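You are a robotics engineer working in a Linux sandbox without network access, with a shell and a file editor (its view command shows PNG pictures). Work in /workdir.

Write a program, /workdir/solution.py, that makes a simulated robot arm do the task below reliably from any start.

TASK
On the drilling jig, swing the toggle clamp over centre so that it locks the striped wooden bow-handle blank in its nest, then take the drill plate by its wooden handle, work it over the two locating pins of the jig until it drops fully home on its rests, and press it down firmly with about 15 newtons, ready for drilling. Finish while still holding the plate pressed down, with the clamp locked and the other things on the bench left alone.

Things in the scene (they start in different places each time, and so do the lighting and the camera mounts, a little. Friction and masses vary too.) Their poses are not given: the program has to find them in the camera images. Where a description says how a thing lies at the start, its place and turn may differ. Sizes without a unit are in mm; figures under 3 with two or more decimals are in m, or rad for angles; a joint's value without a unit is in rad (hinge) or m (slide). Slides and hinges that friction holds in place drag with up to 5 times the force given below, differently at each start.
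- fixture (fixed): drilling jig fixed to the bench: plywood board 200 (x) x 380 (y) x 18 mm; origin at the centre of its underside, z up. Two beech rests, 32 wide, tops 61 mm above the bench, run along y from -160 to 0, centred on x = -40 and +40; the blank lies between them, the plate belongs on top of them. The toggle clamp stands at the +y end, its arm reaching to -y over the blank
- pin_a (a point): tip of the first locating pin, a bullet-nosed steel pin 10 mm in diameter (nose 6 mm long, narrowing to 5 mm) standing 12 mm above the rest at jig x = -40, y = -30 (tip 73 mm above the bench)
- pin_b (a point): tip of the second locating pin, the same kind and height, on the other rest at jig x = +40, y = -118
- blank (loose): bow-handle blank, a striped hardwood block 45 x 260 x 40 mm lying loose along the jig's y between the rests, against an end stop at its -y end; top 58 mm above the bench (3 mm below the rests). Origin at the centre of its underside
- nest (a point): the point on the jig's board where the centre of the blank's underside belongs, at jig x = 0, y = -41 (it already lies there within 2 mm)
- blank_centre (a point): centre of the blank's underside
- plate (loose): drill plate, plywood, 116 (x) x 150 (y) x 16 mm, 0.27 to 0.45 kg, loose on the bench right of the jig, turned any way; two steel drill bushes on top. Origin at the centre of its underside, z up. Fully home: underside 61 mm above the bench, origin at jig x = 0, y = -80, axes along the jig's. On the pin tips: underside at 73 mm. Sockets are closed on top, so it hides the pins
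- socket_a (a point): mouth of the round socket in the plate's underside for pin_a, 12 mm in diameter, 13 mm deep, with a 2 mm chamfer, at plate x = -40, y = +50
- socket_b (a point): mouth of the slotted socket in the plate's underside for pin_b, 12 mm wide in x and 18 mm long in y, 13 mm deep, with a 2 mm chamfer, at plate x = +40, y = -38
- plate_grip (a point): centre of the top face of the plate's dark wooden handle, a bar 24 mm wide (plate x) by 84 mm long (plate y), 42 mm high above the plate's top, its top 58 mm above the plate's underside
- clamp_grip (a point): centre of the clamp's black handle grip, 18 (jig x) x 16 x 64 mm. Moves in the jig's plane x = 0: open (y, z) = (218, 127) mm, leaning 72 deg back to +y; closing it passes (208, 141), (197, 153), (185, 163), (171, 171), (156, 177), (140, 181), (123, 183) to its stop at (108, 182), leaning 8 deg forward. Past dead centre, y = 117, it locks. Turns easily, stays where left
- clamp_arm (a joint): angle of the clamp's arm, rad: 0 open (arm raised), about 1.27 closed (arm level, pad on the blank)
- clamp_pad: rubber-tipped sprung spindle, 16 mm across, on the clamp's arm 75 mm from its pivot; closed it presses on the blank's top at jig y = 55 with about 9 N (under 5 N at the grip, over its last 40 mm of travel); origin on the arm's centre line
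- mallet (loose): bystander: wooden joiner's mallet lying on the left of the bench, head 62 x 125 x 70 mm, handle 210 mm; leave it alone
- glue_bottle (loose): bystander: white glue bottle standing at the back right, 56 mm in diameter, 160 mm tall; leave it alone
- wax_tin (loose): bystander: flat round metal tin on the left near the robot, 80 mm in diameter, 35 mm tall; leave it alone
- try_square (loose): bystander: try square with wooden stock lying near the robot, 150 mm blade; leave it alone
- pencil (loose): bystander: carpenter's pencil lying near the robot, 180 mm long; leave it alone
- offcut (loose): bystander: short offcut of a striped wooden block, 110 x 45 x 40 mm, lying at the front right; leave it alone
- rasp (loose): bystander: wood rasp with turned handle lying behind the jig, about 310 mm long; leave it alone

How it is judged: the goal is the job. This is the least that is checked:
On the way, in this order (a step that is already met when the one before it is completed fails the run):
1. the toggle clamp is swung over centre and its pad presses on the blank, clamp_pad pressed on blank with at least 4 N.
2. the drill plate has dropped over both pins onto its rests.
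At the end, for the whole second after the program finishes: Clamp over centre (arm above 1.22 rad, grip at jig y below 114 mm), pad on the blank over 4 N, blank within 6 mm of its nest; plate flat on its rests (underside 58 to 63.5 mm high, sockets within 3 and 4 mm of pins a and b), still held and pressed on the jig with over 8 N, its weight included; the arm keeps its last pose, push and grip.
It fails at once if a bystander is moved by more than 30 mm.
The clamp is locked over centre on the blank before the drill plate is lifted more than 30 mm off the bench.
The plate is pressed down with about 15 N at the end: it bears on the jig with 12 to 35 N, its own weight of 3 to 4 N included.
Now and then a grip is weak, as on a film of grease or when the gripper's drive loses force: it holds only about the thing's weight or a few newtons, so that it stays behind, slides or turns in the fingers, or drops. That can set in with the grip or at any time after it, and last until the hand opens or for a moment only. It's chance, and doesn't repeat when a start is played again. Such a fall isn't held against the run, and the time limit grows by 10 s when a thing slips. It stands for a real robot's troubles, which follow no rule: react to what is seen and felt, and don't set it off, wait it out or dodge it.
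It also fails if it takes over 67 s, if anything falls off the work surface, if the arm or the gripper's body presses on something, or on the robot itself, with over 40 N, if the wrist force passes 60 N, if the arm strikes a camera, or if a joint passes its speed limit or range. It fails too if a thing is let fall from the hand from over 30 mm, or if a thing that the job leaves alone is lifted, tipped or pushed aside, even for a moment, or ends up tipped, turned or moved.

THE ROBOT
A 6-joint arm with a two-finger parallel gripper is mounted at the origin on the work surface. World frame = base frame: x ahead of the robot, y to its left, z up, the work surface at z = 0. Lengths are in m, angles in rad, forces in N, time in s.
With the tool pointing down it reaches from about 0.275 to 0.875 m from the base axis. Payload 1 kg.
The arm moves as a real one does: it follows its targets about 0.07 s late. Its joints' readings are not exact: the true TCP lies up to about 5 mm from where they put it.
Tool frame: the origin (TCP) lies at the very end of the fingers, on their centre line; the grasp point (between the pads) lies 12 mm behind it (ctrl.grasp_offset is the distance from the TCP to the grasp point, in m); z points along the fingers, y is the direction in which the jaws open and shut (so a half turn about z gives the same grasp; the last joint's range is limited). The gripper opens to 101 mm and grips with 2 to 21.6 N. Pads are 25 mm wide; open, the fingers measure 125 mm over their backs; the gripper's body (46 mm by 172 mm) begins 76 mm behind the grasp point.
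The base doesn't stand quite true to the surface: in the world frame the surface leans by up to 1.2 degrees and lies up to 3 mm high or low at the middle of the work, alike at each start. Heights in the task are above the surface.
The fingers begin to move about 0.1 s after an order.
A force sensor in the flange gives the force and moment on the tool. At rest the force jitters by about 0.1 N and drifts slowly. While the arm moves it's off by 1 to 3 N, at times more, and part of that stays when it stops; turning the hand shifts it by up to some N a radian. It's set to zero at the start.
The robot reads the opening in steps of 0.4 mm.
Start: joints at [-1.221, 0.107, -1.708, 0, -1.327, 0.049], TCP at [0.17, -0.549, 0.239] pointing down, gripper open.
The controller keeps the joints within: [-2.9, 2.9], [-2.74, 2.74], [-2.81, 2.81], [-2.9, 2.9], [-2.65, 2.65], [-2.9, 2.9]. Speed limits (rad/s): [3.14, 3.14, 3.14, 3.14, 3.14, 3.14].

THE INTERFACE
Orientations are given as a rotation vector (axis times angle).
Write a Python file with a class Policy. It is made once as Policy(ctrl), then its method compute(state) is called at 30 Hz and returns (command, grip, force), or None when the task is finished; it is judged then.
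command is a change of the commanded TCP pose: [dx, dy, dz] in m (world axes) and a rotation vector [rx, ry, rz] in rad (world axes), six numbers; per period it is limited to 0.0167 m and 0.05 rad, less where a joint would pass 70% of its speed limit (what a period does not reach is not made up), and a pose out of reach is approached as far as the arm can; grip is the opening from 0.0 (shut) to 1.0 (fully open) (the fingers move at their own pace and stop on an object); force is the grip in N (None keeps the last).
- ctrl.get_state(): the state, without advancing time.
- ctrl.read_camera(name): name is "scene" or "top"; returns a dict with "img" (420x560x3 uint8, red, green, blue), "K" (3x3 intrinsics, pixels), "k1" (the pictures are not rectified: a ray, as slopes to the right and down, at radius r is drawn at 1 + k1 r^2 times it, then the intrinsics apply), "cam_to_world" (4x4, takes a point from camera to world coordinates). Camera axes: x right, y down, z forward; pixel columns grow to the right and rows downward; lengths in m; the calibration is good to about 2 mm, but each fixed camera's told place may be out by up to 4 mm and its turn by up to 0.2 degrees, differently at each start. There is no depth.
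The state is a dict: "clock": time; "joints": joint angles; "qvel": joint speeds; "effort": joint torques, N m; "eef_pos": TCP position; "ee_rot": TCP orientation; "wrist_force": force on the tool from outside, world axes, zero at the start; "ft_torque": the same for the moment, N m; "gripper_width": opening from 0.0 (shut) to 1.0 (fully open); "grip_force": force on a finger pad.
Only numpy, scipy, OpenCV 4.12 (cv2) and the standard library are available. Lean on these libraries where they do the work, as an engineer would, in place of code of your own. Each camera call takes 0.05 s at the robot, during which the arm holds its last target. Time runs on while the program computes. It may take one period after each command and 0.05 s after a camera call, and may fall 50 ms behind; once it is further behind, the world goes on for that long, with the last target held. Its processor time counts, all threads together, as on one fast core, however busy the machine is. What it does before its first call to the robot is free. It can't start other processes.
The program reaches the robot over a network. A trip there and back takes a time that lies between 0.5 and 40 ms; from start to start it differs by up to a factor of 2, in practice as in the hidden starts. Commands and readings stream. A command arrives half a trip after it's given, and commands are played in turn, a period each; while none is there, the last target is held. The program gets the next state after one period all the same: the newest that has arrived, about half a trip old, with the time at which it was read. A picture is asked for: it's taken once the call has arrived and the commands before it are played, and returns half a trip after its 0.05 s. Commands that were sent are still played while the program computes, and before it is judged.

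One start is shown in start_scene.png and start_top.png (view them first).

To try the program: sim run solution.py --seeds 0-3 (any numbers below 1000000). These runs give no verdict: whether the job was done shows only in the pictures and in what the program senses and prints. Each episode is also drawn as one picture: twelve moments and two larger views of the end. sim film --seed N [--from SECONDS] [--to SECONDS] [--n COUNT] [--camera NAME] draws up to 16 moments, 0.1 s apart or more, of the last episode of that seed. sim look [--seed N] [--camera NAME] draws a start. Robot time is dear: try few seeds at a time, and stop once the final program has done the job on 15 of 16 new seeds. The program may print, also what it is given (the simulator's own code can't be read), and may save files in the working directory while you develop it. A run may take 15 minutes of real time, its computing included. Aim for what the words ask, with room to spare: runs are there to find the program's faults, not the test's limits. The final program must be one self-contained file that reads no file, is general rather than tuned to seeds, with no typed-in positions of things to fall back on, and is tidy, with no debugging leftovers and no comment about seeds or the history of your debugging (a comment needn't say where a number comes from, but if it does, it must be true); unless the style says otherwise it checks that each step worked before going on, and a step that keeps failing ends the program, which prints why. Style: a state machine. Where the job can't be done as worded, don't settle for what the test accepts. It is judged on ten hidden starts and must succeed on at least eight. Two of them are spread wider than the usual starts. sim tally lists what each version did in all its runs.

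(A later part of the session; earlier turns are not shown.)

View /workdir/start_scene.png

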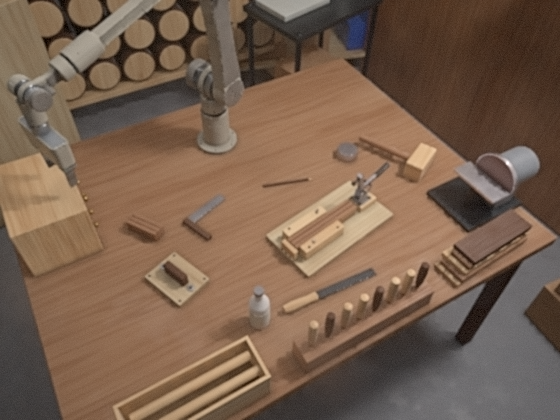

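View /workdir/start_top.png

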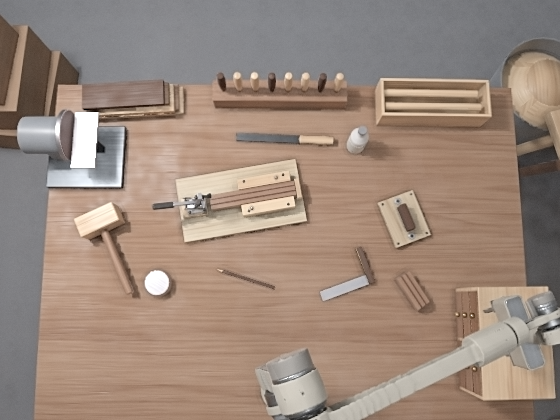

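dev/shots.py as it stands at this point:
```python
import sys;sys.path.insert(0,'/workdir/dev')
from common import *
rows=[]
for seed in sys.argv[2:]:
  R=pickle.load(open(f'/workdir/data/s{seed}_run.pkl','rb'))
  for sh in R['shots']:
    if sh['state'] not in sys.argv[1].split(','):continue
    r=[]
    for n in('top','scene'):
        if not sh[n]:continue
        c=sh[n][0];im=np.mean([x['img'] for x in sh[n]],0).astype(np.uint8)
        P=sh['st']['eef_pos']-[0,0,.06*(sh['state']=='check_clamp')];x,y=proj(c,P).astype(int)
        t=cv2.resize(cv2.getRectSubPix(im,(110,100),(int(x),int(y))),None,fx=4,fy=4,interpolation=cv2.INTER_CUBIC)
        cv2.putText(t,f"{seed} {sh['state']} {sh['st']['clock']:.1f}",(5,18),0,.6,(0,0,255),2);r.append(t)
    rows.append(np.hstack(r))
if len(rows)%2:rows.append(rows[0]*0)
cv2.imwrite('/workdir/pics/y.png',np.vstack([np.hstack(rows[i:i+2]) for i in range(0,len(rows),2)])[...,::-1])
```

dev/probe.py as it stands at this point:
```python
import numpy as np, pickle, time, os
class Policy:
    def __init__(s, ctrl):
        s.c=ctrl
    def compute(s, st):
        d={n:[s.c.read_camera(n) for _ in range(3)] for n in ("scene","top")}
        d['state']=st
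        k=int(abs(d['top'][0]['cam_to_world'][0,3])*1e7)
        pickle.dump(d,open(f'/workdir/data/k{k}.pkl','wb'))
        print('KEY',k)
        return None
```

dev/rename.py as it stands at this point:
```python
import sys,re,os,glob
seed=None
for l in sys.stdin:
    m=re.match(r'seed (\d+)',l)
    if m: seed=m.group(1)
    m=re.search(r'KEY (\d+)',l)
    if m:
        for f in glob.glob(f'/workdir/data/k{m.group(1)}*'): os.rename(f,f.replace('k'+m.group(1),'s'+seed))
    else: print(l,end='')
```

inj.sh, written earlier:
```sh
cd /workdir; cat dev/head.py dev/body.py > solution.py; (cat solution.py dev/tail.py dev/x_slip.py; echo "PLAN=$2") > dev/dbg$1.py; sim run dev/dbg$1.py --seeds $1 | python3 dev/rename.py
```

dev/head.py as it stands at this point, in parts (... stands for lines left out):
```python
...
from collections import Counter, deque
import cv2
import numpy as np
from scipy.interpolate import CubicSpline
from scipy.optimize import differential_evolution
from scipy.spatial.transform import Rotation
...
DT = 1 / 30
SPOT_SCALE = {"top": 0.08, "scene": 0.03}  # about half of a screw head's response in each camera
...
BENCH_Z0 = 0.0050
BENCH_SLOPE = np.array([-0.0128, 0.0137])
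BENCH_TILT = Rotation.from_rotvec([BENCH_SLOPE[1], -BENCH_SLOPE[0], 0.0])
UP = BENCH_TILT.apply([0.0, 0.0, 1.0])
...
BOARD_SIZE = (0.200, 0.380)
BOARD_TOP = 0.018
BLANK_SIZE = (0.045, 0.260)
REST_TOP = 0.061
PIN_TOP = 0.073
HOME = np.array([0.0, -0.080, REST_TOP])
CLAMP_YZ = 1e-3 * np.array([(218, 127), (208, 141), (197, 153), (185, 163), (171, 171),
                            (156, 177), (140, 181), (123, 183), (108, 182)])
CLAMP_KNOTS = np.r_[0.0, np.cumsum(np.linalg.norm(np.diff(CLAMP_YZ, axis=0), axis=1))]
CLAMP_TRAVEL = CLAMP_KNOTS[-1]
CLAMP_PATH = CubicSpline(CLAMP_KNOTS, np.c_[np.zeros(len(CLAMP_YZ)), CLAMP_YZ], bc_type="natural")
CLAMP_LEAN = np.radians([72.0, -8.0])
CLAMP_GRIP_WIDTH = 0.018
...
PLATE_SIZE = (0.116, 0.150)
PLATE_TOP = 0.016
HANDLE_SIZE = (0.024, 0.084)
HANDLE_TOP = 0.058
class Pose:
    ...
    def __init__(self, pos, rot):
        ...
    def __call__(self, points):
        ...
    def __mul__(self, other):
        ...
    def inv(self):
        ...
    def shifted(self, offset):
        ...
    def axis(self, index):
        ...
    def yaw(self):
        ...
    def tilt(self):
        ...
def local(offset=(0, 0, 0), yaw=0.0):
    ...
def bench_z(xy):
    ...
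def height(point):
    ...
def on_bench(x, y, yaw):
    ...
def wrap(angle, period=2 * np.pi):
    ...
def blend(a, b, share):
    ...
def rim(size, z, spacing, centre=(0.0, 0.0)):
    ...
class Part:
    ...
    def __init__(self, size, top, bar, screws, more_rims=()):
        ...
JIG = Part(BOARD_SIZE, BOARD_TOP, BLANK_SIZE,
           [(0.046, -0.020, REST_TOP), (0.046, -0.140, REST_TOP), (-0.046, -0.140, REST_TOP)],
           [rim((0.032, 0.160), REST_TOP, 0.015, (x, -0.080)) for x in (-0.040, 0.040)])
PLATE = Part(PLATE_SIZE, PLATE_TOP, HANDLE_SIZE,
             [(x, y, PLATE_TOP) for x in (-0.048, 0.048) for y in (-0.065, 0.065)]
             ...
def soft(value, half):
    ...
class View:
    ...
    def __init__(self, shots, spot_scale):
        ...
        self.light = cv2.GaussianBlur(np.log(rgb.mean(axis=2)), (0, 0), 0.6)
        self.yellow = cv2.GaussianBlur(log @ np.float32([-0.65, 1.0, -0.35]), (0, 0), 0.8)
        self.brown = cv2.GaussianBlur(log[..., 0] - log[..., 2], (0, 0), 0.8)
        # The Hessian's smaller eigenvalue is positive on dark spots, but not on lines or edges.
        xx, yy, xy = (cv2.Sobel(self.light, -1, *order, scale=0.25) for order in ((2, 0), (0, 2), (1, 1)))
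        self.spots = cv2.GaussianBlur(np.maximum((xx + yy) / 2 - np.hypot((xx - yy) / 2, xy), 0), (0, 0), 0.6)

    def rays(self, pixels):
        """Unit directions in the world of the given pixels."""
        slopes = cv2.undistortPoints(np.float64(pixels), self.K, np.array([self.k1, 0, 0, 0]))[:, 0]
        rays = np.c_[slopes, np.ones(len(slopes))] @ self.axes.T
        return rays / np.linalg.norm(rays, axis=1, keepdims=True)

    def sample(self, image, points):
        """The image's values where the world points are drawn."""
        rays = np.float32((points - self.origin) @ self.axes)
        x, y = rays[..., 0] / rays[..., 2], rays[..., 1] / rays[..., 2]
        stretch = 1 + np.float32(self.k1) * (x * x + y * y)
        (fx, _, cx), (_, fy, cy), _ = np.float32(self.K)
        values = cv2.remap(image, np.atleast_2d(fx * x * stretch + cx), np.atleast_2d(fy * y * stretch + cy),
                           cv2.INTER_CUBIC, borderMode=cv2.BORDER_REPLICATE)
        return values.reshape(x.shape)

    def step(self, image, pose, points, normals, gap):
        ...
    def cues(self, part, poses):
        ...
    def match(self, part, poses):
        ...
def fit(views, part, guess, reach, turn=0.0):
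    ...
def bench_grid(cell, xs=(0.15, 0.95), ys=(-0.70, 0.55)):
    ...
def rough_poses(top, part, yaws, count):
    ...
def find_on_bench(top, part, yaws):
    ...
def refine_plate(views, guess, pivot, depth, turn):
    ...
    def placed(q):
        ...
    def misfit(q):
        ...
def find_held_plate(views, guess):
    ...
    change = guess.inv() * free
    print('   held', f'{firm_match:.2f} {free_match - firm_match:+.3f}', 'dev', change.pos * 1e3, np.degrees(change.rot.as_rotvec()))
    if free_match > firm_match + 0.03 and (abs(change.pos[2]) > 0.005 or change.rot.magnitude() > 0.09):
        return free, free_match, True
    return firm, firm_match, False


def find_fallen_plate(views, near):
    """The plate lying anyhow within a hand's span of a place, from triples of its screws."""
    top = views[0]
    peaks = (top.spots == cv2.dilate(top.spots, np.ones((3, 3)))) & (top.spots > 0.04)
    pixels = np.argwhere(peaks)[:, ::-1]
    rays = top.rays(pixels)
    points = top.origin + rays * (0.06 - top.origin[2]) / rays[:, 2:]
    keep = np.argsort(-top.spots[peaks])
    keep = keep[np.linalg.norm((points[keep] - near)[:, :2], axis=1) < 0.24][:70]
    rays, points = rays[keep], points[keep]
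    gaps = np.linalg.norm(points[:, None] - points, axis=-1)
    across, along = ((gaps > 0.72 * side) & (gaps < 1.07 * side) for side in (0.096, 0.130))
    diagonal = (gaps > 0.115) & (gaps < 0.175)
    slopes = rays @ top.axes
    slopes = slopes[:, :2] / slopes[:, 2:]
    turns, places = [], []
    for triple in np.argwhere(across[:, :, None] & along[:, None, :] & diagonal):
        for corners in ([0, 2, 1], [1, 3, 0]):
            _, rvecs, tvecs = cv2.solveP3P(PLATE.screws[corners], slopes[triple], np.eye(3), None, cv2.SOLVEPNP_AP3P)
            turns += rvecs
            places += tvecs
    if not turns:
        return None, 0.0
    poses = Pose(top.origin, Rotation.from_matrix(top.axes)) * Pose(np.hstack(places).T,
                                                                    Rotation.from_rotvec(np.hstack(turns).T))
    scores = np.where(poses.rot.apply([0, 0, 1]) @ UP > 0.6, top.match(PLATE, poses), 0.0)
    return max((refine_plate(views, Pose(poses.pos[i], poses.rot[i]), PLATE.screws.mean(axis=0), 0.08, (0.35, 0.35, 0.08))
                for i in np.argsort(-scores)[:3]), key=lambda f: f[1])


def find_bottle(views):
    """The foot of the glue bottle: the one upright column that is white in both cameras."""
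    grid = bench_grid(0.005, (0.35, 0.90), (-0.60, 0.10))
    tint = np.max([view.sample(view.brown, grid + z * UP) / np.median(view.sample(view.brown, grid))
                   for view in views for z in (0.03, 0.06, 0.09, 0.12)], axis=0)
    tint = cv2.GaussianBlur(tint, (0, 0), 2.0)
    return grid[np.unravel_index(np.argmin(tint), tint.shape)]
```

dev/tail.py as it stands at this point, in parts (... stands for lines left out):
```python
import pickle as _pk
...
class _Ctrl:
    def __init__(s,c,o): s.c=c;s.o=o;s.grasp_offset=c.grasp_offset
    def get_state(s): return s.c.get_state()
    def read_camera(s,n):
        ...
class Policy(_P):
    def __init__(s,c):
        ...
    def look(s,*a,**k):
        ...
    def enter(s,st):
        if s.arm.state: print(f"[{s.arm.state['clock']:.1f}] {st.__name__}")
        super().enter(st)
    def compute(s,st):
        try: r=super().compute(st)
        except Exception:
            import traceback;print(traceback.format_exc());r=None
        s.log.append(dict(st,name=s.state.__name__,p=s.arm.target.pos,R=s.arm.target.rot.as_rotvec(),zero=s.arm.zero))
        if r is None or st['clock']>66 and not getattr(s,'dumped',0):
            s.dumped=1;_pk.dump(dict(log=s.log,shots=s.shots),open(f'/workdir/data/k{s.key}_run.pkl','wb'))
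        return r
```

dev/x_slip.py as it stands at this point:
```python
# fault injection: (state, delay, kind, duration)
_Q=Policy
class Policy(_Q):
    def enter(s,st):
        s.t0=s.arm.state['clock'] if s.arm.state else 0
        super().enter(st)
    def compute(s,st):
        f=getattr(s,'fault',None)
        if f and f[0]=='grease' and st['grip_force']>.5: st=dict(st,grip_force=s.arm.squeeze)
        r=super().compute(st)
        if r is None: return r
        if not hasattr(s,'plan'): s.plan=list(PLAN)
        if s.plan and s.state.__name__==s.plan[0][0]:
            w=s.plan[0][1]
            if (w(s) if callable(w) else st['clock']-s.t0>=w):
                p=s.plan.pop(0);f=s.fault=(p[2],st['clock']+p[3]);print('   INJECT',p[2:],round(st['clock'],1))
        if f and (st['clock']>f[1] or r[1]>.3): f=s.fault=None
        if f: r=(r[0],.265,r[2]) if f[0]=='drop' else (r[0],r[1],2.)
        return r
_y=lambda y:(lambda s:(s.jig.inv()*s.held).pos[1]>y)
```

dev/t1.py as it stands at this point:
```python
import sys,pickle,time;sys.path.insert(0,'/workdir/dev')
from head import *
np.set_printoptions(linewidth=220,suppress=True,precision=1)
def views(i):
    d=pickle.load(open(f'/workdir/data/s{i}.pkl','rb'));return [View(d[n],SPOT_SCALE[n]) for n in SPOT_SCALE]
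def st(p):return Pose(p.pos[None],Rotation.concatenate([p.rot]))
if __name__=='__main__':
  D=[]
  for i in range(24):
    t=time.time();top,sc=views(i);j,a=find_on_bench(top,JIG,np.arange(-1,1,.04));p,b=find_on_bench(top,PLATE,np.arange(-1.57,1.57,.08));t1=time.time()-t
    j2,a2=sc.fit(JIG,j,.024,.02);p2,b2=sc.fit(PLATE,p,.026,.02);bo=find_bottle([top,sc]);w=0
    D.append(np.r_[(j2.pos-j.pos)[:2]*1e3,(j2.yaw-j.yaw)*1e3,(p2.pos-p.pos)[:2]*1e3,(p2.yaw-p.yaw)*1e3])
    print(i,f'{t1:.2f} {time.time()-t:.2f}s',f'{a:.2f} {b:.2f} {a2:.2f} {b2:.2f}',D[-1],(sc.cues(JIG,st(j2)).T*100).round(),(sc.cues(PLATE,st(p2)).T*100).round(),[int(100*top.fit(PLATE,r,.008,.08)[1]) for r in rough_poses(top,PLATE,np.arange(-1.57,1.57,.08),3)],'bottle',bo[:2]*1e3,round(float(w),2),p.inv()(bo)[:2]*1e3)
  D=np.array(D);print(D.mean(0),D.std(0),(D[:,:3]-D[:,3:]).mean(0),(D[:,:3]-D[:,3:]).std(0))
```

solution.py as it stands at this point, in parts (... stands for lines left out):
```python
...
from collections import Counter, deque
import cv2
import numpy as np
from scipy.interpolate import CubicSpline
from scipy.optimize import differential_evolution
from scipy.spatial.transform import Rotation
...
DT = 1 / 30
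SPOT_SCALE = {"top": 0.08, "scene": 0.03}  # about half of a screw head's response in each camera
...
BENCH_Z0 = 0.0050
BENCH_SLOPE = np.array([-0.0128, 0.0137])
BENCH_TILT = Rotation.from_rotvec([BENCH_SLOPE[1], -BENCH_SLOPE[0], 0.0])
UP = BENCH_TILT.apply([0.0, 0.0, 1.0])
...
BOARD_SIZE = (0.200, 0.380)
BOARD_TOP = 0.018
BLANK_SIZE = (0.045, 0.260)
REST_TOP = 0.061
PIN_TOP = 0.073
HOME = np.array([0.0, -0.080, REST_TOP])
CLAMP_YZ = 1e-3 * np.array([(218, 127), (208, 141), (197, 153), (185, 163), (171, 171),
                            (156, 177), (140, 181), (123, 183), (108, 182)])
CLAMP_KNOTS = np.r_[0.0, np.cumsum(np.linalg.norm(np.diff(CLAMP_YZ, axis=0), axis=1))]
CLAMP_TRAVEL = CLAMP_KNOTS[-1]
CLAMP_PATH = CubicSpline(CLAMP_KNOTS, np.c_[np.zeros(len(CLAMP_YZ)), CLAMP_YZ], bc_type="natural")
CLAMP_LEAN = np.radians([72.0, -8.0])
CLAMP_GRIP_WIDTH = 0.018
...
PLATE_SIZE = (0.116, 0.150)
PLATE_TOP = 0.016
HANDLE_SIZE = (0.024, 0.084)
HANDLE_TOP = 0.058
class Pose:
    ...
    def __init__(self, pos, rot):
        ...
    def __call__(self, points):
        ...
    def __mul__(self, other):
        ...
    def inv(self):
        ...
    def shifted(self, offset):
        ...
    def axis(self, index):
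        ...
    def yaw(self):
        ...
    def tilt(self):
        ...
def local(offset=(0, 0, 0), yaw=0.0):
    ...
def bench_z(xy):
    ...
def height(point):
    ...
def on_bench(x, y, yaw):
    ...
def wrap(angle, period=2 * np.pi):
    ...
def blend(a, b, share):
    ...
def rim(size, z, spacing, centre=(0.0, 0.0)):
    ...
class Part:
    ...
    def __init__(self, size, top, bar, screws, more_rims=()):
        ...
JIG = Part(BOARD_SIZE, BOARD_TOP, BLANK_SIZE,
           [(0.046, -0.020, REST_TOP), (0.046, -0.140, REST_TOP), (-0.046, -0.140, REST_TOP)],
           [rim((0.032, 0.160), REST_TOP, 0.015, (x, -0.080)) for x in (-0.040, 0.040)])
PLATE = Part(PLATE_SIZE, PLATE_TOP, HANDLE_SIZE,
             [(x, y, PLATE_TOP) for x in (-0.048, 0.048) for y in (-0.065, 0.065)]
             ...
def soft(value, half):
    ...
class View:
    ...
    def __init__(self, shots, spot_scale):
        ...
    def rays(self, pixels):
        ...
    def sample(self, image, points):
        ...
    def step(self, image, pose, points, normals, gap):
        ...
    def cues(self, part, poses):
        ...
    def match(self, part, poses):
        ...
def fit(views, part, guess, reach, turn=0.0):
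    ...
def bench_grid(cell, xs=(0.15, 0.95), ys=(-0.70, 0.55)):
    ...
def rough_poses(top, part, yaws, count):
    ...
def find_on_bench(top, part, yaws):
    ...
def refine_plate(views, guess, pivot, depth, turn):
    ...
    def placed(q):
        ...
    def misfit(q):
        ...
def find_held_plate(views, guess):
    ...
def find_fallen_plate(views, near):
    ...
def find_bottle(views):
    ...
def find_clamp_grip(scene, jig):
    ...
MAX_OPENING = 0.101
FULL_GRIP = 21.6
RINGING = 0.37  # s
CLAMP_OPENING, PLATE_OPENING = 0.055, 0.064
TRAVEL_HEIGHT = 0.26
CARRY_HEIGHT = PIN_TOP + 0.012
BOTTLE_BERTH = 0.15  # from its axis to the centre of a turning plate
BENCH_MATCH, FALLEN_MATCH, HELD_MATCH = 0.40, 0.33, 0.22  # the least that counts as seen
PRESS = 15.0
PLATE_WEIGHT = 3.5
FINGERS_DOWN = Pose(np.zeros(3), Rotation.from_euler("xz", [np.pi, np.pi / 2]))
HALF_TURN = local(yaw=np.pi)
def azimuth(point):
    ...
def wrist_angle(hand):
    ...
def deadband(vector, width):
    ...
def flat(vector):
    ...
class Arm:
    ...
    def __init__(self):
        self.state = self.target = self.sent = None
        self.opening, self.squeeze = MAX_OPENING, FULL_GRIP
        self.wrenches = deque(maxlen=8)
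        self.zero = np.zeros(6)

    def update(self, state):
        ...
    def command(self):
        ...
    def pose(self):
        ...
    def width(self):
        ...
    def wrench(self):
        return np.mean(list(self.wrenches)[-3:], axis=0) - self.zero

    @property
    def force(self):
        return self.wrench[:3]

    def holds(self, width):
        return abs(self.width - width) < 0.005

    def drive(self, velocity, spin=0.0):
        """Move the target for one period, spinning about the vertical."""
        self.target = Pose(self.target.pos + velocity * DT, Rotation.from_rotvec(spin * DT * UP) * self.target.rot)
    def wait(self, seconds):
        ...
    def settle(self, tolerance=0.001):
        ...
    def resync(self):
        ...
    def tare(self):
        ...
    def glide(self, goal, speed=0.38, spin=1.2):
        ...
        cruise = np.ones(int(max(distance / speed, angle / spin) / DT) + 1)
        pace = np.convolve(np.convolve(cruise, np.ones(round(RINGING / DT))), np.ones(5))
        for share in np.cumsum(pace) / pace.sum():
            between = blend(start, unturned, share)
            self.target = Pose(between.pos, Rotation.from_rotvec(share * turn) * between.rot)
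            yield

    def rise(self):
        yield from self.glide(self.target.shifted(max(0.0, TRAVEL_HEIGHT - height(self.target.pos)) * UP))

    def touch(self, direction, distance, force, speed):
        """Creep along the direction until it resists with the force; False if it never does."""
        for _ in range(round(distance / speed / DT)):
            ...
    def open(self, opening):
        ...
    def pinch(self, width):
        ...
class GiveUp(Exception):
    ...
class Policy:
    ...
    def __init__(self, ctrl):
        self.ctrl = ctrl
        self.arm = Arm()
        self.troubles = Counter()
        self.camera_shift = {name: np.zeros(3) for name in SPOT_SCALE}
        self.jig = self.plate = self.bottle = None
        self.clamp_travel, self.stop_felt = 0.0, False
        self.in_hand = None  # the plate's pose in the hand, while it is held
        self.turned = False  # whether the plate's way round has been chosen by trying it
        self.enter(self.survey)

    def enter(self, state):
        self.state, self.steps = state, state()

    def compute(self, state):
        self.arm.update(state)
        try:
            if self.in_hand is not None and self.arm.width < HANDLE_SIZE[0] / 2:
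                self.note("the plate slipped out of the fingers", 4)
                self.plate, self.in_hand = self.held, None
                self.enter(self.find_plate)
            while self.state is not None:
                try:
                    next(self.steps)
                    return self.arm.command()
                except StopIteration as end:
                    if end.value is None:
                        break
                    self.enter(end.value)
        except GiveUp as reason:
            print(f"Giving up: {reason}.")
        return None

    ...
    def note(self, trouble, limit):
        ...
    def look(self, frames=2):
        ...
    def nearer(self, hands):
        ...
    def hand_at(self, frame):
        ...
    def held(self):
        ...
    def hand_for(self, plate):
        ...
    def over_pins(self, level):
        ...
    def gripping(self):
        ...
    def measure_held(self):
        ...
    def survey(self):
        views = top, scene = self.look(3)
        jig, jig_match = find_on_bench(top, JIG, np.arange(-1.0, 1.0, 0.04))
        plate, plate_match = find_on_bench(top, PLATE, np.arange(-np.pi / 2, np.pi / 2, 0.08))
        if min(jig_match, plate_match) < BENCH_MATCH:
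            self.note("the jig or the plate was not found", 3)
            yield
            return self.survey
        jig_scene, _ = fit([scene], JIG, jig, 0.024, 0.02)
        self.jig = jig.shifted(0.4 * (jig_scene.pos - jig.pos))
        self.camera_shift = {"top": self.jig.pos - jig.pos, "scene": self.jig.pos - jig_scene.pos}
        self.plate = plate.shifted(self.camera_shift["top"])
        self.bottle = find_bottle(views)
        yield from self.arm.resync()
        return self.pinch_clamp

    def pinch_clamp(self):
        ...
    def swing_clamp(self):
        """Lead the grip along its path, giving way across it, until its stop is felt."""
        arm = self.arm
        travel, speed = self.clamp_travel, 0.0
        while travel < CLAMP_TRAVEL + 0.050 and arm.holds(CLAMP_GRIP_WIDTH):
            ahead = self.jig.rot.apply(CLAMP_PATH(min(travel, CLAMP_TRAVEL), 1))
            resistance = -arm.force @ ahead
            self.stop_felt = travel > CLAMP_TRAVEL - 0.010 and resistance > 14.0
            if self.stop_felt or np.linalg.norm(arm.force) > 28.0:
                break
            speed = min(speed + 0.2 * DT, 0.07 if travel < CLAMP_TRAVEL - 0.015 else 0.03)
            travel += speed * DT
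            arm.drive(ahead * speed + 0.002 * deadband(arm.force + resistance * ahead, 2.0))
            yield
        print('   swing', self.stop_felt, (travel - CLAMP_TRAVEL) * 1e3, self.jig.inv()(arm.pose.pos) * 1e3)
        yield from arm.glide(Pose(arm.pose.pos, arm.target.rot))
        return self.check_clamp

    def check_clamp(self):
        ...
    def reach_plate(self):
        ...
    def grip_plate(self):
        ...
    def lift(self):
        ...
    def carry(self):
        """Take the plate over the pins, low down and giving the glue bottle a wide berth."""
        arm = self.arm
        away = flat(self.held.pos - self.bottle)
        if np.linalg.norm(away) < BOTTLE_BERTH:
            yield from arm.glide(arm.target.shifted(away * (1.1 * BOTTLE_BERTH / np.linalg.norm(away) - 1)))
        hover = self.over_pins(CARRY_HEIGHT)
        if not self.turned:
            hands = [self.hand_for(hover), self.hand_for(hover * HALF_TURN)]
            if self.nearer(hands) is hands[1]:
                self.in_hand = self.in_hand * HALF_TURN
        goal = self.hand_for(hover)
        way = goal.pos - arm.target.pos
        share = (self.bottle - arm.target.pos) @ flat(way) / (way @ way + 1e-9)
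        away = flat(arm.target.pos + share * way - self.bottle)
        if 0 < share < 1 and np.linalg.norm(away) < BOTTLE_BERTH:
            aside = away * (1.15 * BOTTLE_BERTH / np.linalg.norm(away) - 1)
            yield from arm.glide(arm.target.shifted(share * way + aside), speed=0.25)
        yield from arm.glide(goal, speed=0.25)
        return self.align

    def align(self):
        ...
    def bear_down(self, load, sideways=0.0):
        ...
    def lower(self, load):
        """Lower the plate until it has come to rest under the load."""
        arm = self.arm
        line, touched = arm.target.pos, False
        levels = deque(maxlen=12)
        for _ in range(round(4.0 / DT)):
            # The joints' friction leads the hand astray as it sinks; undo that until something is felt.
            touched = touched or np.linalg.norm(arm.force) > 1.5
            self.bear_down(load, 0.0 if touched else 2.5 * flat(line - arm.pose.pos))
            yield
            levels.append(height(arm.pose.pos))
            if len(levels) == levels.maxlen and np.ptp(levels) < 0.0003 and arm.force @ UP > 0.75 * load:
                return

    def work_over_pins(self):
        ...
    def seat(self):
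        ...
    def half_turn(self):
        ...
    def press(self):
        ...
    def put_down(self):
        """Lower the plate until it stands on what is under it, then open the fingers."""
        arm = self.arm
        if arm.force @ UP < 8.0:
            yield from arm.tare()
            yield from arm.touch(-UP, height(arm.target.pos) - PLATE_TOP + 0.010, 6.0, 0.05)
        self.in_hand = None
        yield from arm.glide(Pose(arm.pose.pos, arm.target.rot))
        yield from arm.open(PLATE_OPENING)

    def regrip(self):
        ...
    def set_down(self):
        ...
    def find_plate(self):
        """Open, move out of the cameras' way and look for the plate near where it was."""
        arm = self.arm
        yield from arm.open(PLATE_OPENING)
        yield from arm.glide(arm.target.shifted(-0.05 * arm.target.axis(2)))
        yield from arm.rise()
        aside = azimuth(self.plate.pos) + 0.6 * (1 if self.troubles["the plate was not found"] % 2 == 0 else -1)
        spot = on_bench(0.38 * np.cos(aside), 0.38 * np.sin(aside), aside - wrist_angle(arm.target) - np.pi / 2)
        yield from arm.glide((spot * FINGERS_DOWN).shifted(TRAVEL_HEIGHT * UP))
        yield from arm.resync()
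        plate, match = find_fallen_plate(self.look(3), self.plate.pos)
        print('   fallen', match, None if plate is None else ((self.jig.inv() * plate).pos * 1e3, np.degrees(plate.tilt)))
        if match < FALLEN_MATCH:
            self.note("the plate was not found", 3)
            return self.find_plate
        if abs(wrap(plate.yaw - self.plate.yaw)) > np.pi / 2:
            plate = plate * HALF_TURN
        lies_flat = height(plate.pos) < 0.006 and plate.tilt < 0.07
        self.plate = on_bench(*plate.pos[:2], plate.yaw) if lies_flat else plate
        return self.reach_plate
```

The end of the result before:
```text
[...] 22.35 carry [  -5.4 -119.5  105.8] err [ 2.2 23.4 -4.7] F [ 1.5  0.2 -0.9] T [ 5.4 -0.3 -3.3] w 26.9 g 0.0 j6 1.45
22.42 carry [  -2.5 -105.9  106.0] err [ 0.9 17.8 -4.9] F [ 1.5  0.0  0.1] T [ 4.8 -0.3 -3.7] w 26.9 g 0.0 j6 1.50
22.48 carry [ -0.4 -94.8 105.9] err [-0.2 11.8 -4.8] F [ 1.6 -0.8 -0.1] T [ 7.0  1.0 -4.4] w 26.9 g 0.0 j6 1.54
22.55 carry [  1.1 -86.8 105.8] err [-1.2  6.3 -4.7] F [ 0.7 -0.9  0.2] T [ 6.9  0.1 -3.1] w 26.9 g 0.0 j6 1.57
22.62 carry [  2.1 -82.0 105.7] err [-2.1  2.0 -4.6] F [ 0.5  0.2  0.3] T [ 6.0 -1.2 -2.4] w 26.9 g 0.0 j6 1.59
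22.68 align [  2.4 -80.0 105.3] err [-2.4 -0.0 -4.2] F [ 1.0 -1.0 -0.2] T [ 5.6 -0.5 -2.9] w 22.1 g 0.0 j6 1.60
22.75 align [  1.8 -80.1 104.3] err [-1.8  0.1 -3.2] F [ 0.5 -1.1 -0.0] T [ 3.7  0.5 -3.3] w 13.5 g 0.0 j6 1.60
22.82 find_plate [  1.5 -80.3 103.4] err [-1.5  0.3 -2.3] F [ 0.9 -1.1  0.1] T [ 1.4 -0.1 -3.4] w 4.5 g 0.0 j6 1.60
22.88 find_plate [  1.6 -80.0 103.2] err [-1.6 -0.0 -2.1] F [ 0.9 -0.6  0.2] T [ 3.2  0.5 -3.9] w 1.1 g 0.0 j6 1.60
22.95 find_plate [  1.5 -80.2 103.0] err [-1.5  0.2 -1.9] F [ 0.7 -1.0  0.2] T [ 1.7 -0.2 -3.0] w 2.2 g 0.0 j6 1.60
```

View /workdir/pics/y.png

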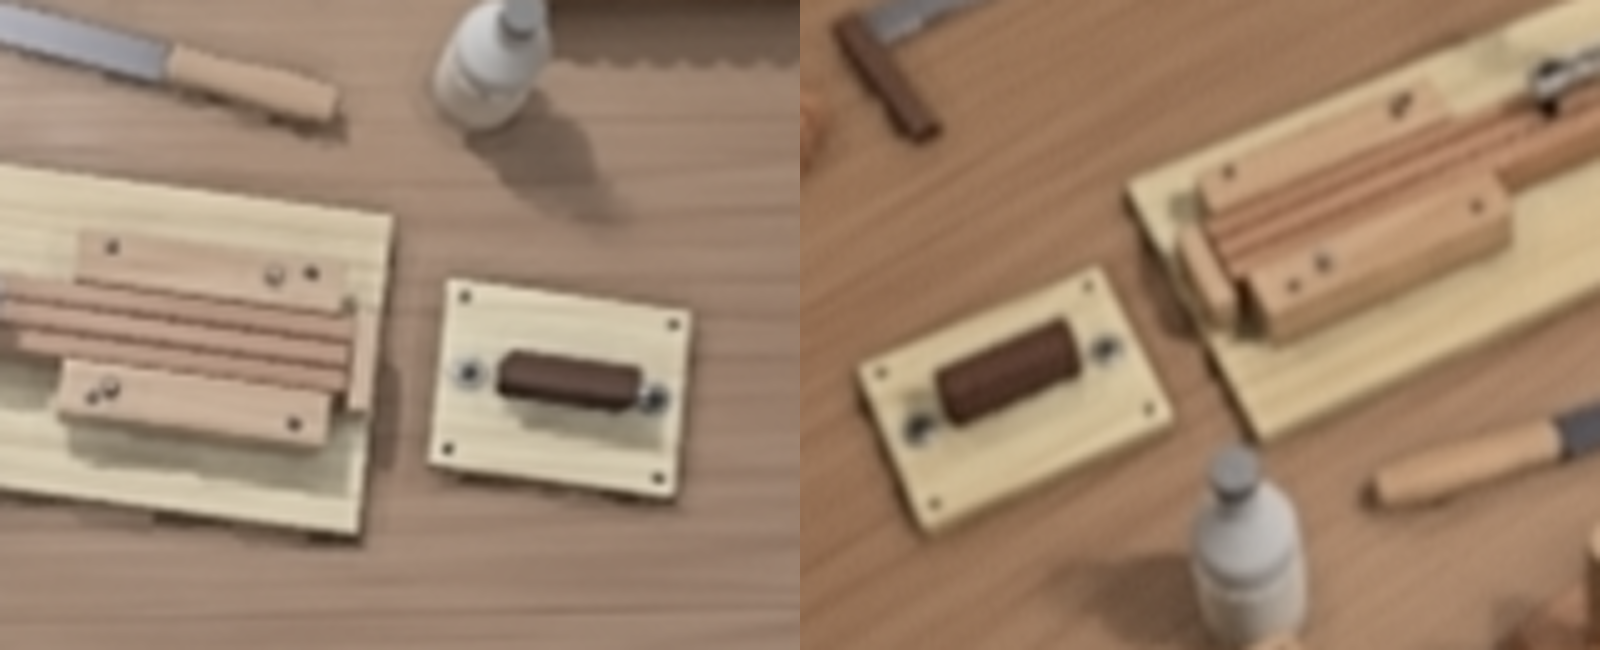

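```bash
cd /workdir; python3 - <<'E'
import pickle,numpy as np,glob
for f in sorted(glob.glob('data/s*_run.pkl')):
    L=pickle.load(open(f,'rb'))['log'];F=np.array([l['wrist_force'] for l in L]);m=lambda i:F[i-2:i+1].mean(0)
    print(f[5:-8],round(max([np.linalg.norm(m(i)-m(i-9)) for i in range(12,len(L)) if L[i]['name'] in('carry','half_turn')]),1),end='; ')
def rep(s,a,b):
    assert s.count(a)==1,(a,s.count(a)); return s.replace(a,b)
def between(s,a,b,new):
    i=s.index(a);j=s.index(b,i);return s[:i]+new+s[j:]
s=open('dev/head.py').read()
s=between(s,"def find_fallen_plate","def find_bottle",'''def plate_poses_from_screws(top, near):
    """Every pose that puts three of the plate's corner screws on dark spots around a place."""
    peaks = (top.spots == cv2.dilate(top.spots, np.ones((3, 3)))) & (top.spots > 0.04)
    slopes = top.slopes(np.argwhere(peaks)[np.argsort(-top.spots[peaks]), ::-1])
    rays = np.c_[slopes, np.ones(len(slopes))] @ top.axes.T
    points = top.origin + rays * (REST_TOP - top.origin[2]) / rays[:, 2:]
    keep = np.flatnonzero(np.linalg.norm((points - near)[:, :2], axis=1) < 0.30)[:80]
    gaps = np.linalg.norm(points[keep, None] - points[keep], axis=-1)
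    across, along, diagonal = ((gaps > 0.7 * length) & (gaps < 1.08 * length)
                               for length in np.linalg.norm(PLATE.screws[[2, 1, 3]] - PLATE.screws[0], axis=1))
    turns, places = [], []
    for triple in keep[np.argwhere(across[:, :, None] & along[:, None, :] & diagonal)]:
        for corners in ([0, 2, 1], [1, 3, 0]):
            _, rvecs, tvecs = cv2.solveP3P(PLATE.screws[corners], slopes[triple], np.eye(3), None, cv2.SOLVEPNP_AP3P)
            turns += rvecs
            places += tvecs
    if not turns:
        return []
    camera = Pose(top.origin, Rotation.from_matrix(top.axes))
    poses = camera * Pose(np.hstack(places).T, Rotation.from_rotvec(np.nan_to_num(np.hstack(turns).T)))
    likely = np.flatnonzero((poses.rot.apply([0, 0, 1]) @ UP > 0.6) & (np.abs(height(poses.pos) - 0.04) < 0.1))[:30000]
    if not len(likely):
        return []
    scores = top.match(PLATE, Pose(poses.pos[likely], poses.rot[likely]))
    return [Pose(poses.pos[i], poses.rot[i]) for i in likely[np.argsort(-scores)[:3]]]


def find_fallen_plate(views, near):
    """The pose and match of the plate lying askew around a place, or flat anywhere on the bench."""
    guesses = plate_poses_from_screws(views[0], near) + [find_on_bench(views[0], PLATE, PLATE_YAWS)[0]]
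    return max((refine_plate(views, guess, PLATE.screws.mean(axis=0), 0.08, (0.35, 0.35, 0.08)) for guess in guesses),
               key=lambda found: found[1])


''')
s=rep(s,'''"""Every pose that puts three of the plate's corner screws on dark spots around a place."""''','''"""The best few poses that put three of the plate's corner screws on dark spots around a place."""''')
s=between(s,"    def rays(self, pixels):","    def sample(",'''    def slopes(self, pixels):
        """The pixels' rays, as slopes to the right and down."""
        return cv2.undistortPoints(np.float64(pixels), self.K, np.array([self.k1, 0, 0, 0]))[:, 0]

''')
s=rep(s,"\n\ndef soft(","JIG_YAWS = np.arange(-1.0, 1.0, 0.04)\nPLATE_YAWS = np.arange(-np.pi / 2, np.pi / 2, 0.08)\n\n\ndef soft(")
open('dev/head.py','w').write(s)
s=open('dev/body.py').read()
s=rep(s,"np.arange(-1.0, 1.0, 0.04)","JIG_YAWS");s=rep(s,"np.arange(-np.pi / 2, np.pi / 2, 0.08)","PLATE_YAWS")
s=rep(s,"deque(maxlen=8)","deque(maxlen=12)")
s=rep(s,"    def holds(self, width):",'''    @property
    def jolt(self):
        """How much the force has changed in the last 0.3 s; its slow drift drops out of this."""
        forces = np.array(self.wrenches)[:, :3]
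        return np.linalg.norm(forces[-3:].mean(axis=0) - forces[:3].mean(axis=0))

    def holds(self, width):''')
s=rep(s,"    def rise(self):",'''    def relax(self):
        """Stop pushing: take the target back to where the hand is."""
        start, here = self.target, Pose(self.pose.pos, self.target.rot)
        for share in np.linspace(0, 1, 6)[1:]:
            self.target = blend(start, here, share)
            yield

    def rise(self):''')
s=between(s,"        if arm.force @ UP < 8.0:","        yield from arm.open(PLATE_OPENING)",'''        self.in_hand = None
        yield from arm.relax()
        yield from arm.tare()
        yield from arm.touch(-UP, height(arm.target.pos) - PLATE_TOP + 0.010, 6.0, 0.04)
        yield from arm.relax()
''')
s=rep(s,"        yield from arm.glide(Pose(arm.pose.pos, arm.target.rot))\n","        yield from arm.relax()\n        yield from arm.wait(0.3)\n")
s=between(s,"            if self.in_hand is not None and self.arm.width","        except GiveUp",'''            self.watch_plate()
            while self.state is not None:
                try:
                    next(self.steps)
                    return self.arm.command()
                except StopIteration as end:
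                    self.enter(end.value)
''')
s=rep(s,"self.state, self.steps = state, state()","self.state, self.steps = state, state and state()")
s=rep(s,"    # Helpers\n",'''    def watch_plate(self):
        """Break off the current state if the held plate is lost or catches on something."""
        if self.in_hand is None:
            return
        if self.arm.width < HANDLE_SIZE[0] / 2:
            self.note("the plate slipped out of the fingers", 4)
            self.plate, self.in_hand = self.held, None
            self.enter(self.find_plate)
        elif self.state in (self.carry, self.half_turn) and self.arm.jolt > 10.0:
            self.note("the plate caught on something", 3)
            self.enter(self.set_down)

    # Helpers
''')
s=s.replace("aside), speed=0.25)","aside), speed=0.2)").replace("arm.glide(goal, speed=0.25)","arm.glide(goal, speed=0.2)")
s=rep(s,"None if plate is None else ((self.jig.inv() * plate).pos * 1e3, np.degrees(plate.tilt)))","(self.jig.inv() * plate).pos * 1e3, np.degrees(plate.tilt))")
open('dev/body.py','w').write(s)
s=open('dev/tail.py').read()
s=s.replace('if s.arm.state: print(f"[{s.arm.state[\'clock\']:.1f}] {st.__name__}")','if s.arm.state and st: print(f"[{s.arm.state[\'clock\']:.1f}] {st.__name__}")').replace("name=s.state.__name__,p=","name=getattr(s.state,'__name__','end'),p=")
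open('dev/tail.py','w').write(s)
s=open('dev/x_slip.py').read()
s=s.replace("f=s.fault=(p[2],st['clock']+p[3])","f=s.fault=(p[2],st['clock']+p[3],p[4] if len(p)>4 else 2.)").replace("(r[0],r[1],2.)","(r[0],r[1],f[2])")
open('dev/x_slip.py','w').write(s)
E
echo; bash dev/inj.sh 21 "[('carry',_y(-.235),'drop',.3)]";  bash dev/inj.sh 22 "[('lift',0,'grease',99,2.8)]"
```

```text
s0 9.0; s10 10.2; s110 10.2; s13 3.2; s15 2.5; s16 15.1; s18 3.1; s1 2.9; s21 6.4; s2 2.1; s3 5.8; s4 11.0; s5 3.4; s6 10.8; s7 3.2; 
seed 21: ran (51.04 s, 1.22 s of it while the program computed)
  peaks (forces smoothed over 0.04 s; joint_speed as a share of its limit): {'wrist_N': 15.56, 'joint_speed': 0.38}
  printed:
    [1.0] pinch_clamp
    [6.4] swing_clamp
       swing True 29.19528017275627 [  0.5628  95.0027 177.0019]
    [10.1] check_clamp
       clamp [  0.     111.0207 182.3161]
    [11.4] reach_plate
    [16.4] grip_plate
       touch -0.6652348754341321 gap 0.12516441514517918
    [18.9] lift
       weight [ 0.0244 -0.1451 -3.1771] 21.535342633724213
       held 0.34 +0.007 dev [ 7.6972 -3.3215  0.6844] [-2.1466  0.6995  1.0676]
    [20.3] carry
       INJECT ('drop', 0.3) 22.1
    22.7 s: the plate slipped out of the fingers
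    [22.7] find_plate
       fallen 0.667794132232666 [  -4.7779 -296.2187   -0.8541] 0.7641406363099333
    [26.5] reach_plate
    [32.0] grip_plate
       touch -0.45504339139327765 gap 0.19573963826313018
    [34.6] lift
       weight [ 0.2284  0.1341 -3.0178] 21.524417102336884
       held 0.50 +0.005 dev [ 1.1625  0.2059 -1.3625] [ 1.0809  0.8172 -0.1694]
    [36.0] carry
    [37.9] align
       held 0.37 +0.003 dev [ 0.8253  0.3134 -0.1434] [ 1.4918 -0.2339 -0.5227]
    [39.0] seat
       held 0.38 +0.004 dev [ 0.2066  0.4649 -0.3969] [ 1.9748  0.0558 -0.8551]
       seat [  2.0055 -80.5957  72.695 ] [-0.9047  0.1498  8.2303]
    39.9 s: the plate did not drop home
    [41.0] half_turn
    [44.1] align
       held 0.42 +0.002 dev [ 0.4316 16.9857 -0.3229] [ 0.6705  0.5827 -0.2552]
    [45.1] seat
       held 0.43 +0.002 dev [ 0.1222  0.003  -1.0821] [1.0292 0.3294 0.0503]
       seat [  1.328  -80.4006  60.8474] [-3.7167  1.7214  8.8741]
    [46.8] press
    Done: clamp locked, plate home and pressed down with 14.6 N.
        0.06064307183823734 [-1.3014  0.3798 18.3295]
seed 21 drawn, picture: /workdir/pics/film_49_21.png
1 run
seed 22: ran (29.36 s, 0.47 s of it while the program computed)
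  peaks (forces smoothed over 0.04 s; joint_speed as a share of its limit): {'wrist_N': 15.74, 'joint_speed': 0.28}
  printed:
    [1.1] pinch_clamp
    [7.2] swing_clamp
       swing True 22.195280172756267 [  3.0444 100.193  173.2378]
    [10.7] check_clamp
       clamp [  0.     110.0228 182.2135]
    [11.9] reach_plate
    [16.0] grip_plate
       touch -0.4180414937336625 gap 0.1396131442090824
    [18.5] lift
       INJECT ('grease', 99, 2.8) 18.5
       weight [ 0.3062 -0.0471 -3.8555] 21.6
       held 0.38 +0.002 dev [-0.6844 -0.1173 -0.2011] [-0.9698  0.3482 -0.1937]
    [19.9] carry
    [22.0] align
       held 0.31 +0.002 dev [-1.9627  0.5985  0.0599] [ 0.9235  0.8081 -0.1156]
    [23.1] seat
       held 0.31 +0.006 dev [-1.6072  0.5385  0.326 ] [ 1.0987 -0.5824 -0.0021]
       seat [ -0.1191 -80.4296  60.7741] [-2.0815  0.6159  9.0446]
    [24.8] press
    Done: clamp locked, plate home and pressed down with 14.6 N.
        0.06069650428948839 [-1.5076  0.1479 18.2605]
seed 22 drawn, picture: /workdir/pics/film_50_22.png
1 run
```

```bash
cd /workdir; bash dev/inj.sh 4 "[('seat',.6,'drive',99)]" | tail -n +10;  bash dev/inj.sh 3 "[('carry',_y(-.203),'drop',.5)]" | tail -n +10; python3 dev/shots.py find_plate,lift 4 3
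```

```text
    [16.2] grip_plate
       touch -0.4575799412106334 gap 0.10033547440314178
    [18.6] lift
       weight [-0.2878  0.5043 -3.9374] 21.570565402507782
       held 0.44 +0.009 dev [-4.8707 -0.9172 -1.9461] [ 0.973  -0.3365 -0.2569]
    [20.0] carry
    [22.3] align
       held 0.39 +0.005 dev [-6.6896  0.392  -0.7346] [0.5714 0.8478 0.3221]
    [23.3] seat
       INJECT ('drive', 99) 23.9
       held 0.40 +0.000 dev [ 0.8683 -0.1715  0.1773] [ 0.8545 -0.4735  0.002 ]
       seat [  2.5467 -81.3966  72.5845] [-1.5471  0.0228  8.4885]
    24.3 s: the plate did not drop home
    25.4 s: the plate is slipping in the fingers
    [25.4] set_down
    [26.8] find_plate
       fallen 0.5413567062467337 [  4.0888 -82.4663  72.6462] 7.012991437994913
    [30.2] reach_plate
    [35.3] grip_plate
       touch -0.06622196507696798 gap 0.28991228783071393
    [37.9] lift
       weight [ 0.41    0.0553 -4.6729] 21.331675350666046
       held 0.39 +0.001 dev [-6.4598 -2.3482 -0.7273] [-0.5801 -0.1807  0.1625]
    [39.6] carry
    [40.5] align
       held 0.38 +0.002 dev [-6.5174 -1.6557 -1.4475] [-0.4844 -0.1215  0.483 ]
    [41.6] seat
       held 0.38 +0.008 dev [-1.1864  0.4888 -1.8448] [0.6768 0.7095 0.4509]
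       seat [  1.095  -80.7374  72.982 ] [-0.8784 -0.5336 10.2824]
    42.8 s: the plate did not drop home
    [44.0] half_turn
    [47.1] align
       held 0.41 +0.001 dev [-11.6991   6.0592  -0.4901] [ 0.2727 -0.0844 -0.2339]
    [48.2] seat
       held 0.41 +0.001 dev [-0.8928 -0.534  -1.4148] [0.0992 0.6065 0.3307]
       seat [  1.163  -80.7579  61.0844] [-2.2934  0.6359 10.0954]
    [50.2] press
    Done: clamp locked, plate home and pressed down with 14.6 N.
        0.06099639099992858 [-1.6916  0.0751 18.2118]
seed 4 drawn, picture: /workdir/pics/film_51_4.png
1 run
    [15.8] grip_plate
       touch -0.5765218016931146 gap 0.7500770233365219
    [18.4] lift
       weight [ 0.4766 -0.0814 -4.4645] 21.551560163497925
       held 0.44 +0.008 dev [1.8418 0.4625 2.0886] [ 0.3953 -0.0933  0.2687]
    [19.8] carry
       INJECT ('drop', 0.5) 21.8
    [22.5] align
    22.6 s: the plate slipped out of the fingers
    [22.6] find_plate
       fallen 0.6180008754134179 [   4.1443 -285.9913    0.4358] 1.4678027049419844
    [26.2] reach_plate
    [31.6] grip_plate
       touch -0.33778853940008224 gap 0.1677012551074171
    [34.1] lift
       weight [-0.4106  0.0184 -3.793 ] 21.549647748470306
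       held 0.38 +0.002 dev [ 0.6878 -0.4217 -0.6816] [-0.5425  0.782   0.0813]
    [35.5] carry
    [37.5] align
       held 0.33 +0.003 dev [-0.6767  0.109  -0.8678] [0.0756 0.8536 0.2763]
    [38.5] seat
       held 0.33 +0.004 dev [0.4457 0.0836 0.1623] [ 1.0252  0.4997 -0.4223]
       seat [  0.4961 -79.9805  60.8262] [-4.574   2.477  11.5201]
    [40.2] press
    Done: clamp locked, plate home and pressed down with 14.6 N.
        0.06076694543062996 [-1.5962  0.1007 18.2475]
seed 3 drawn, picture: /workdir/pics/film_52_3.png
1 run
```

```bash
cd /workdir; sim run dev/probe.py --seeds 24-63 | python3 dev/rename.py | grep -c ran; cd dev; cat > t11.py <<'E'
exec(open('/workdir/solution.py').read())
import pickle
from multiprocessing import Pool
np.set_printoptions(linewidth=220,suppress=True,precision=1)
st=lambda p:Pose(p.pos[None],Rotation.concatenate([p.rot]))
def one(i):
    d=pickle.load(open(f'/workdir/data/s{i}.pkl','rb'));V=top,sc=[View(d[n],SPOT_SCALE[n]) for n in SPOT_SCALE]
    j,a=find_on_bench(top,JIG,JIG_YAWS);p,b=find_on_bench(top,PLATE,PLATE_YAWS);j2,a2=fit([sc],JIG,j,.024,.02);p2,b2=fit([sc],PLATE,p,.026,.02);bo=find_bottle(V)
    return f"{i} top {a:.2f} {b:.2f} sc {a2:.2f} {b2:.2f} jig {j.pos[:2]*1e3} {np.degrees(j.yaw):.0f} plate {p.pos[:2]*1e3} d {(j2.pos-j.pos)[:2]*1e3} dd {(j2.pos-j.pos-p2.pos+p.pos)[:2]*1e3} bottle {bo[:2]*1e3} {np.linalg.norm(bo-p.pos)*1e3:.0f} {np.linalg.norm(bo-j(HOME*[1,1,0]))*1e3:.0f} clamp {find_clamp_grip(sc,j.shifted(j2.pos-j.pos))*1e3:.0f} screws {top.cues(JIG,st(j))[0,0]:.2f} {top.cues(PLATE,st(p))[0,0]:.2f}"
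print('\n'.join(Pool(4).map(one,range(24,64))))
E
python3 t11.py
```

```text
40
24 top 0.61 0.65 sc 0.51 0.60 jig [477.   46.7] 0 plate [ 592.6 -354. ] d [ 2.6 -8.1] dd [-0.1 -0.1] bottle [ 750. -240.] 194 342 clamp 0 screws 0.78 0.71
25 top 0.59 0.63 sc 0.50 0.57 jig [459.6 -34.7] -3 plate [ 389.7 -472. ] d [ 3.8 -2.8] dd [ 1.6 -0.3] bottle [ 755. -265.] 420 335 clamp 0 screws 0.69 0.69
26 top 0.61 0.61 sc 0.47 0.55 jig [471.2 121.6] 4 plate [ 521.1 -363.5] d [3.5 3.7] dd [-2.9  0.6] bottle [ 780. -225.] 294 404 clamp 0 screws 0.74 0.66
27 top 0.64 0.68 sc 0.51 0.57 jig [473.6 -39.3] -4 plate [ 485.8 -379.3] d [0.  5.7] dd [ 0.3 -1.2] bottle [ 775. -270.] 309 342 clamp 8 screws 0.77 0.74
28 top 0.62 0.64 sc 0.47 0.51 jig [519.6  59.4] -9 plate [ 444.3 -238.3] d [1.9 0.2] dd [ 0.5 -0.8] bottle [ 775. -230.] 331 341 clamp 0 screws 0.75 0.74
29 top 0.62 0.70 sc 0.53 0.64 jig [504.3  82.1] -5 plate [ 569.5 -258.6] d [ 6.6 -2.1] dd [1.3 0.8] bottle [ 745. -270.] 176 368 clamp 0 screws 0.72 0.74
30 top 0.61 0.66 sc 0.53 0.59 jig [489.2  62.4] 2 plate [ 432.9 -344.3] d [3.7 0.1] dd [1.1 0. ] bottle [ 750. -265.] 327 358 clamp 0 screws 0.71 0.67
31 top 0.62 0.63 sc 0.52 0.52 jig [649.3 -19. ] -1 plate [ 523.7 -333.9] d [-11.9  -0.2] dd [-0.9  1.9] bottle [ 720. -265.] 208 181 clamp 0 screws 0.76 0.70
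32 top 0.58 0.66 sc 0.51 0.56 jig [616.8  65.4] -4 plate [ 531.5 -262.5] d [-4.6 -7. ] dd [-0.2 -0.2] bottle [ 730. -270.] 199 282 clamp 0 screws 0.74 0.72
33 top 0.61 0.65 sc 0.30 0.58 jig [576.5 146.8] -5 plate [ 389.4 -386.9] d [-0.8  0.1] dd [-0.5 -2.5] bottle [ 720. -315.] 338 411 clamp 0 screws 0.75 0.72
34 top 0.59 0.62 sc 0.49 0.52 jig [601.1  86.3] 3 plate [ 448.8 -275.4] d [-2.5  2.3] dd [-0.3  0.7] bottle [ 750. -325.] 305 362 clamp 0 screws 0.74 0.68
35 top 0.56 0.62 sc 0.55 0.43 jig [612.1  13.6] 9 plate [ 477. -284.] d [-0.2 -4.6] dd [-0.4 -0.2] bottle [ 690. -265.] 214 210 clamp 0 screws 0.63 0.68
36 top 0.60 0.65 sc 0.51 0.58 jig [498.8 131.1] -2 plate [ 469.8 -387.2] d [3.5 4.9] dd [ 0.9 -1.6] bottle [ 775. -225.] 346 393 clamp 4 screws 0.66 0.70
37 top 0.61 0.66 sc 0.51 0.54 jig [616.7  -6.3] 4 plate [ 401.5 -335.6] d [2.4 2.7] dd [ 0.1 -1.6] bottle [ 715. -255.] 324 193 clamp 0 screws 0.80 0.76
38 top 0.60 0.66 sc 0.57 0.59 jig [596.1 -39.3] 3 plate [ 416.4 -404. ] d [-4.7 -7.5] dd [ 0.2 -0.1] bottle [ 740. -295.] 341 225 clamp 0 screws 0.68 0.68
39 top 0.62 0.61 sc 0.45 0.57 jig [453. 207.] -4 plate [ 525.4 -272.5] d [5.3 3.7] dd [ 0.8 -1.1] bottle [ 730. -260.] 205 479 clamp 0 screws 0.72 0.62
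40 top 0.62 0.63 sc 0.52 0.60 jig [577.3  25.6] -9 plate [ 523.9 -340.2] d [6.8 9.7] dd [-0.8  2.2] bottle [ 740. -215.] 250 239 clamp 0 screws 0.75 0.69
41 top 0.56 0.64 sc 0.52 0.58 jig [542.3 101.4] 7 plate [ 453.9 -345.8] d [ 1.3 -0.5] dd [0.1 1.4] bottle [ 740. -290.] 292 364 clamp 0 screws 0.54 0.67
42 top 0.59 0.63 sc 0.48 0.58 jig [513.2 126.9] 4 plate [ 525.6 -298.9] d [-0.2 -0.2] dd [ 0.6 -0.8] bottle [ 760. -285.] 235 411 clamp 0 screws 0.71 0.66
43 top 0.65 0.65 sc 0.33 0.54 jig [532.   72.3] 7 plate [ 532.1 -272.2] d [-1.1  5.2] dd [-1.3  2.1] bottle [ 735. -240.] 205 303 clamp 0 screws 0.79 0.73
44 top 0.67 0.69 sc 0.58 0.65 jig [566.7  12.3] 10 plate [ 531.8 -367.8] d [1.9 1.4] dd [-0.2  0. ] bottle [ 785. -220.] 293 256 clamp 0 screws 0.80 0.73
45 top 0.63 0.65 sc 0.50 0.52 jig [626.9  45.4] 6 plate [ 481.6 -263.7] d [-11.1   6.2] dd [-0.3  0.9] bottle [ 750. -230.] 271 227 clamp 0 screws 0.76 0.69
46 top 0.64 0.63 sc 0.49 0.45 jig [576.9  34.6] 3 plate [ 467.8 -292.1] d [-2.2  3.9] dd [0.1 1.8] bottle [ 750. -250.] 285 266 clamp 0 screws 0.77 0.68
47 top 0.62 0.68 sc 0.46 0.55 jig [456.6 200.6] -8 plate [ 433.7 -265.8] d [-6.6 -8.2] dd [-2.3 -1. ] bottle [ 780. -230.] 348 486 clamp 3 screws 0.75 0.76
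48 top 0.63 0.68 sc 0.48 0.61 jig [507.4 119.6] 4 plate [ 528. -269.] d [-5.8  2.9] dd [-0.9  0.7] bottle [ 745. -205.] 226 338 clamp 0 screws 0.73 0.73
49 top 0.61 0.66 sc 0.50 0.56 jig [631.3  77.8] 2 plate [ 423.9 -293.9] d [-3.4  2.7] dd [-1.6  1.3] bottle [ 745. -275.] 322 294 clamp 2 screws 0.76 0.74
50 top 0.58 0.59 sc 0.50 0.51 jig [631.3 103.9] 10 plate [ 436.6 -394.2] d [3.  7.1] dd [1.  0.1] bottle [ 715. -270.] 305 303 clamp 0 screws 0.74 0.69
51 top 0.63 0.67 sc 0.52 0.61 jig [477.3 -30.6] -6 plate [ 401.1 -381.4] d [-8.6 -8.6] dd [-1.7  0.6] bottle [ 750. -215.] 387 300 clamp 0 screws 0.75 0.74
52 top 0.61 0.63 sc 0.50 0.56 jig [554.3  95.5] -10 plate [ 422.9 -239. ] d [0.9 6.5] dd [ 0.1 -0.2] bottle [ 730. -285.] 311 357 clamp 0 screws 0.77 0.72
53 top 0.59 0.61 sc 0.49 0.57 jig [572.5 176.6] 9 plate [ 604.4 -261.4] d [-0.1 10.3] dd [-0.8  2. ] bottle [ 770. -245.] 166 389 clamp 0 screws 0.73 0.69
54 top 0.59 0.63 sc 0.47 0.59 jig [465.6 176.2] 2 plate [ 460.4 -404.6] d [1.1 4.1] dd [ 4.4 -1.5] bottle [ 720. -235.] 310 416 clamp 0 screws 0.71 0.65
55 top 0.58 0.62 sc 0.31 0.56 jig [507.   52.9] -6 plate [ 525.3 -295.4] d [ 4.1 -3.2] dd [-1.4  0.9] bottle [ 740. -205.] 233 300 clamp 0 screws 0.72 0.70
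56 top 0.63 0.64 sc 0.46 0.59 jig [602.1  61.6] 5 plate [ 529.7 -367.9] d [-1.3  8.9] dd [-0.5  0.8] bottle [ 740. -240.] 246 258 clamp 0 screws 0.79 0.69
57 top 0.64 0.67 sc 0.46 0.63 jig [509.4 123.5] -3 plate [ 567.3 -335. ] d [-5.7 -3.4] dd [-0.5 -1.9] bottle [ 695. -240.] 159 342 clamp 0 screws 0.74 0.69
58 top 0.58 0.62 sc 0.49 0.51 jig [458.6 237.3] -6 plate [ 605.9 -217.9] d [-3.1  0.7] dd [1.6 0.9] bottle [ 735. -270.] 139 514 clamp 0 screws 0.72 0.69
59 top 0.63 0.68 sc 0.49 0.57 jig [560.1  87.3] -3 plate [ 487.9 -231.4] d [-8.9  1.6] dd [-0.7  0.3] bottle [ 755. -285.] 272 353 clamp 0 screws 0.73 0.77
60 top 0.59 0.59 sc 0.52 0.60 jig [489.7 112.6] 10 plate [ 401.9 -462.5] d [-3.5  0.3] dd [ 1.2 -0.7] bottle [ 740. -275.] 387 389 clamp 0 screws 0.69 0.57
61 top 0.56 0.72 sc 0.49 0.55 jig [558.4 179.4] 4 plate [ 398.9 -243.6] d [0.7 6.4] dd [-0.8  1.1] bottle [ 735. -200.] 339 345 clamp 0 screws 0.58 0.78
62 top 0.59 0.65 sc 0.49 0.53 jig [533.5  73.2] -4 plate [ 471.8 -360.5] d [8.8 0.4] dd [-1.5  0.4] bottle [ 725. -270.] 269 329 clamp 0 screws 0.74 0.70
63 top 0.60 0.67 sc 0.50 0.56 jig [519.1  91.1] 0 plate [ 410.7 -246.6] d [10.   8.3] dd [ 0.7 -0.2] bottle [ 755. -240.] 344 345 clamp 6 screws 0.71 0.72
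```

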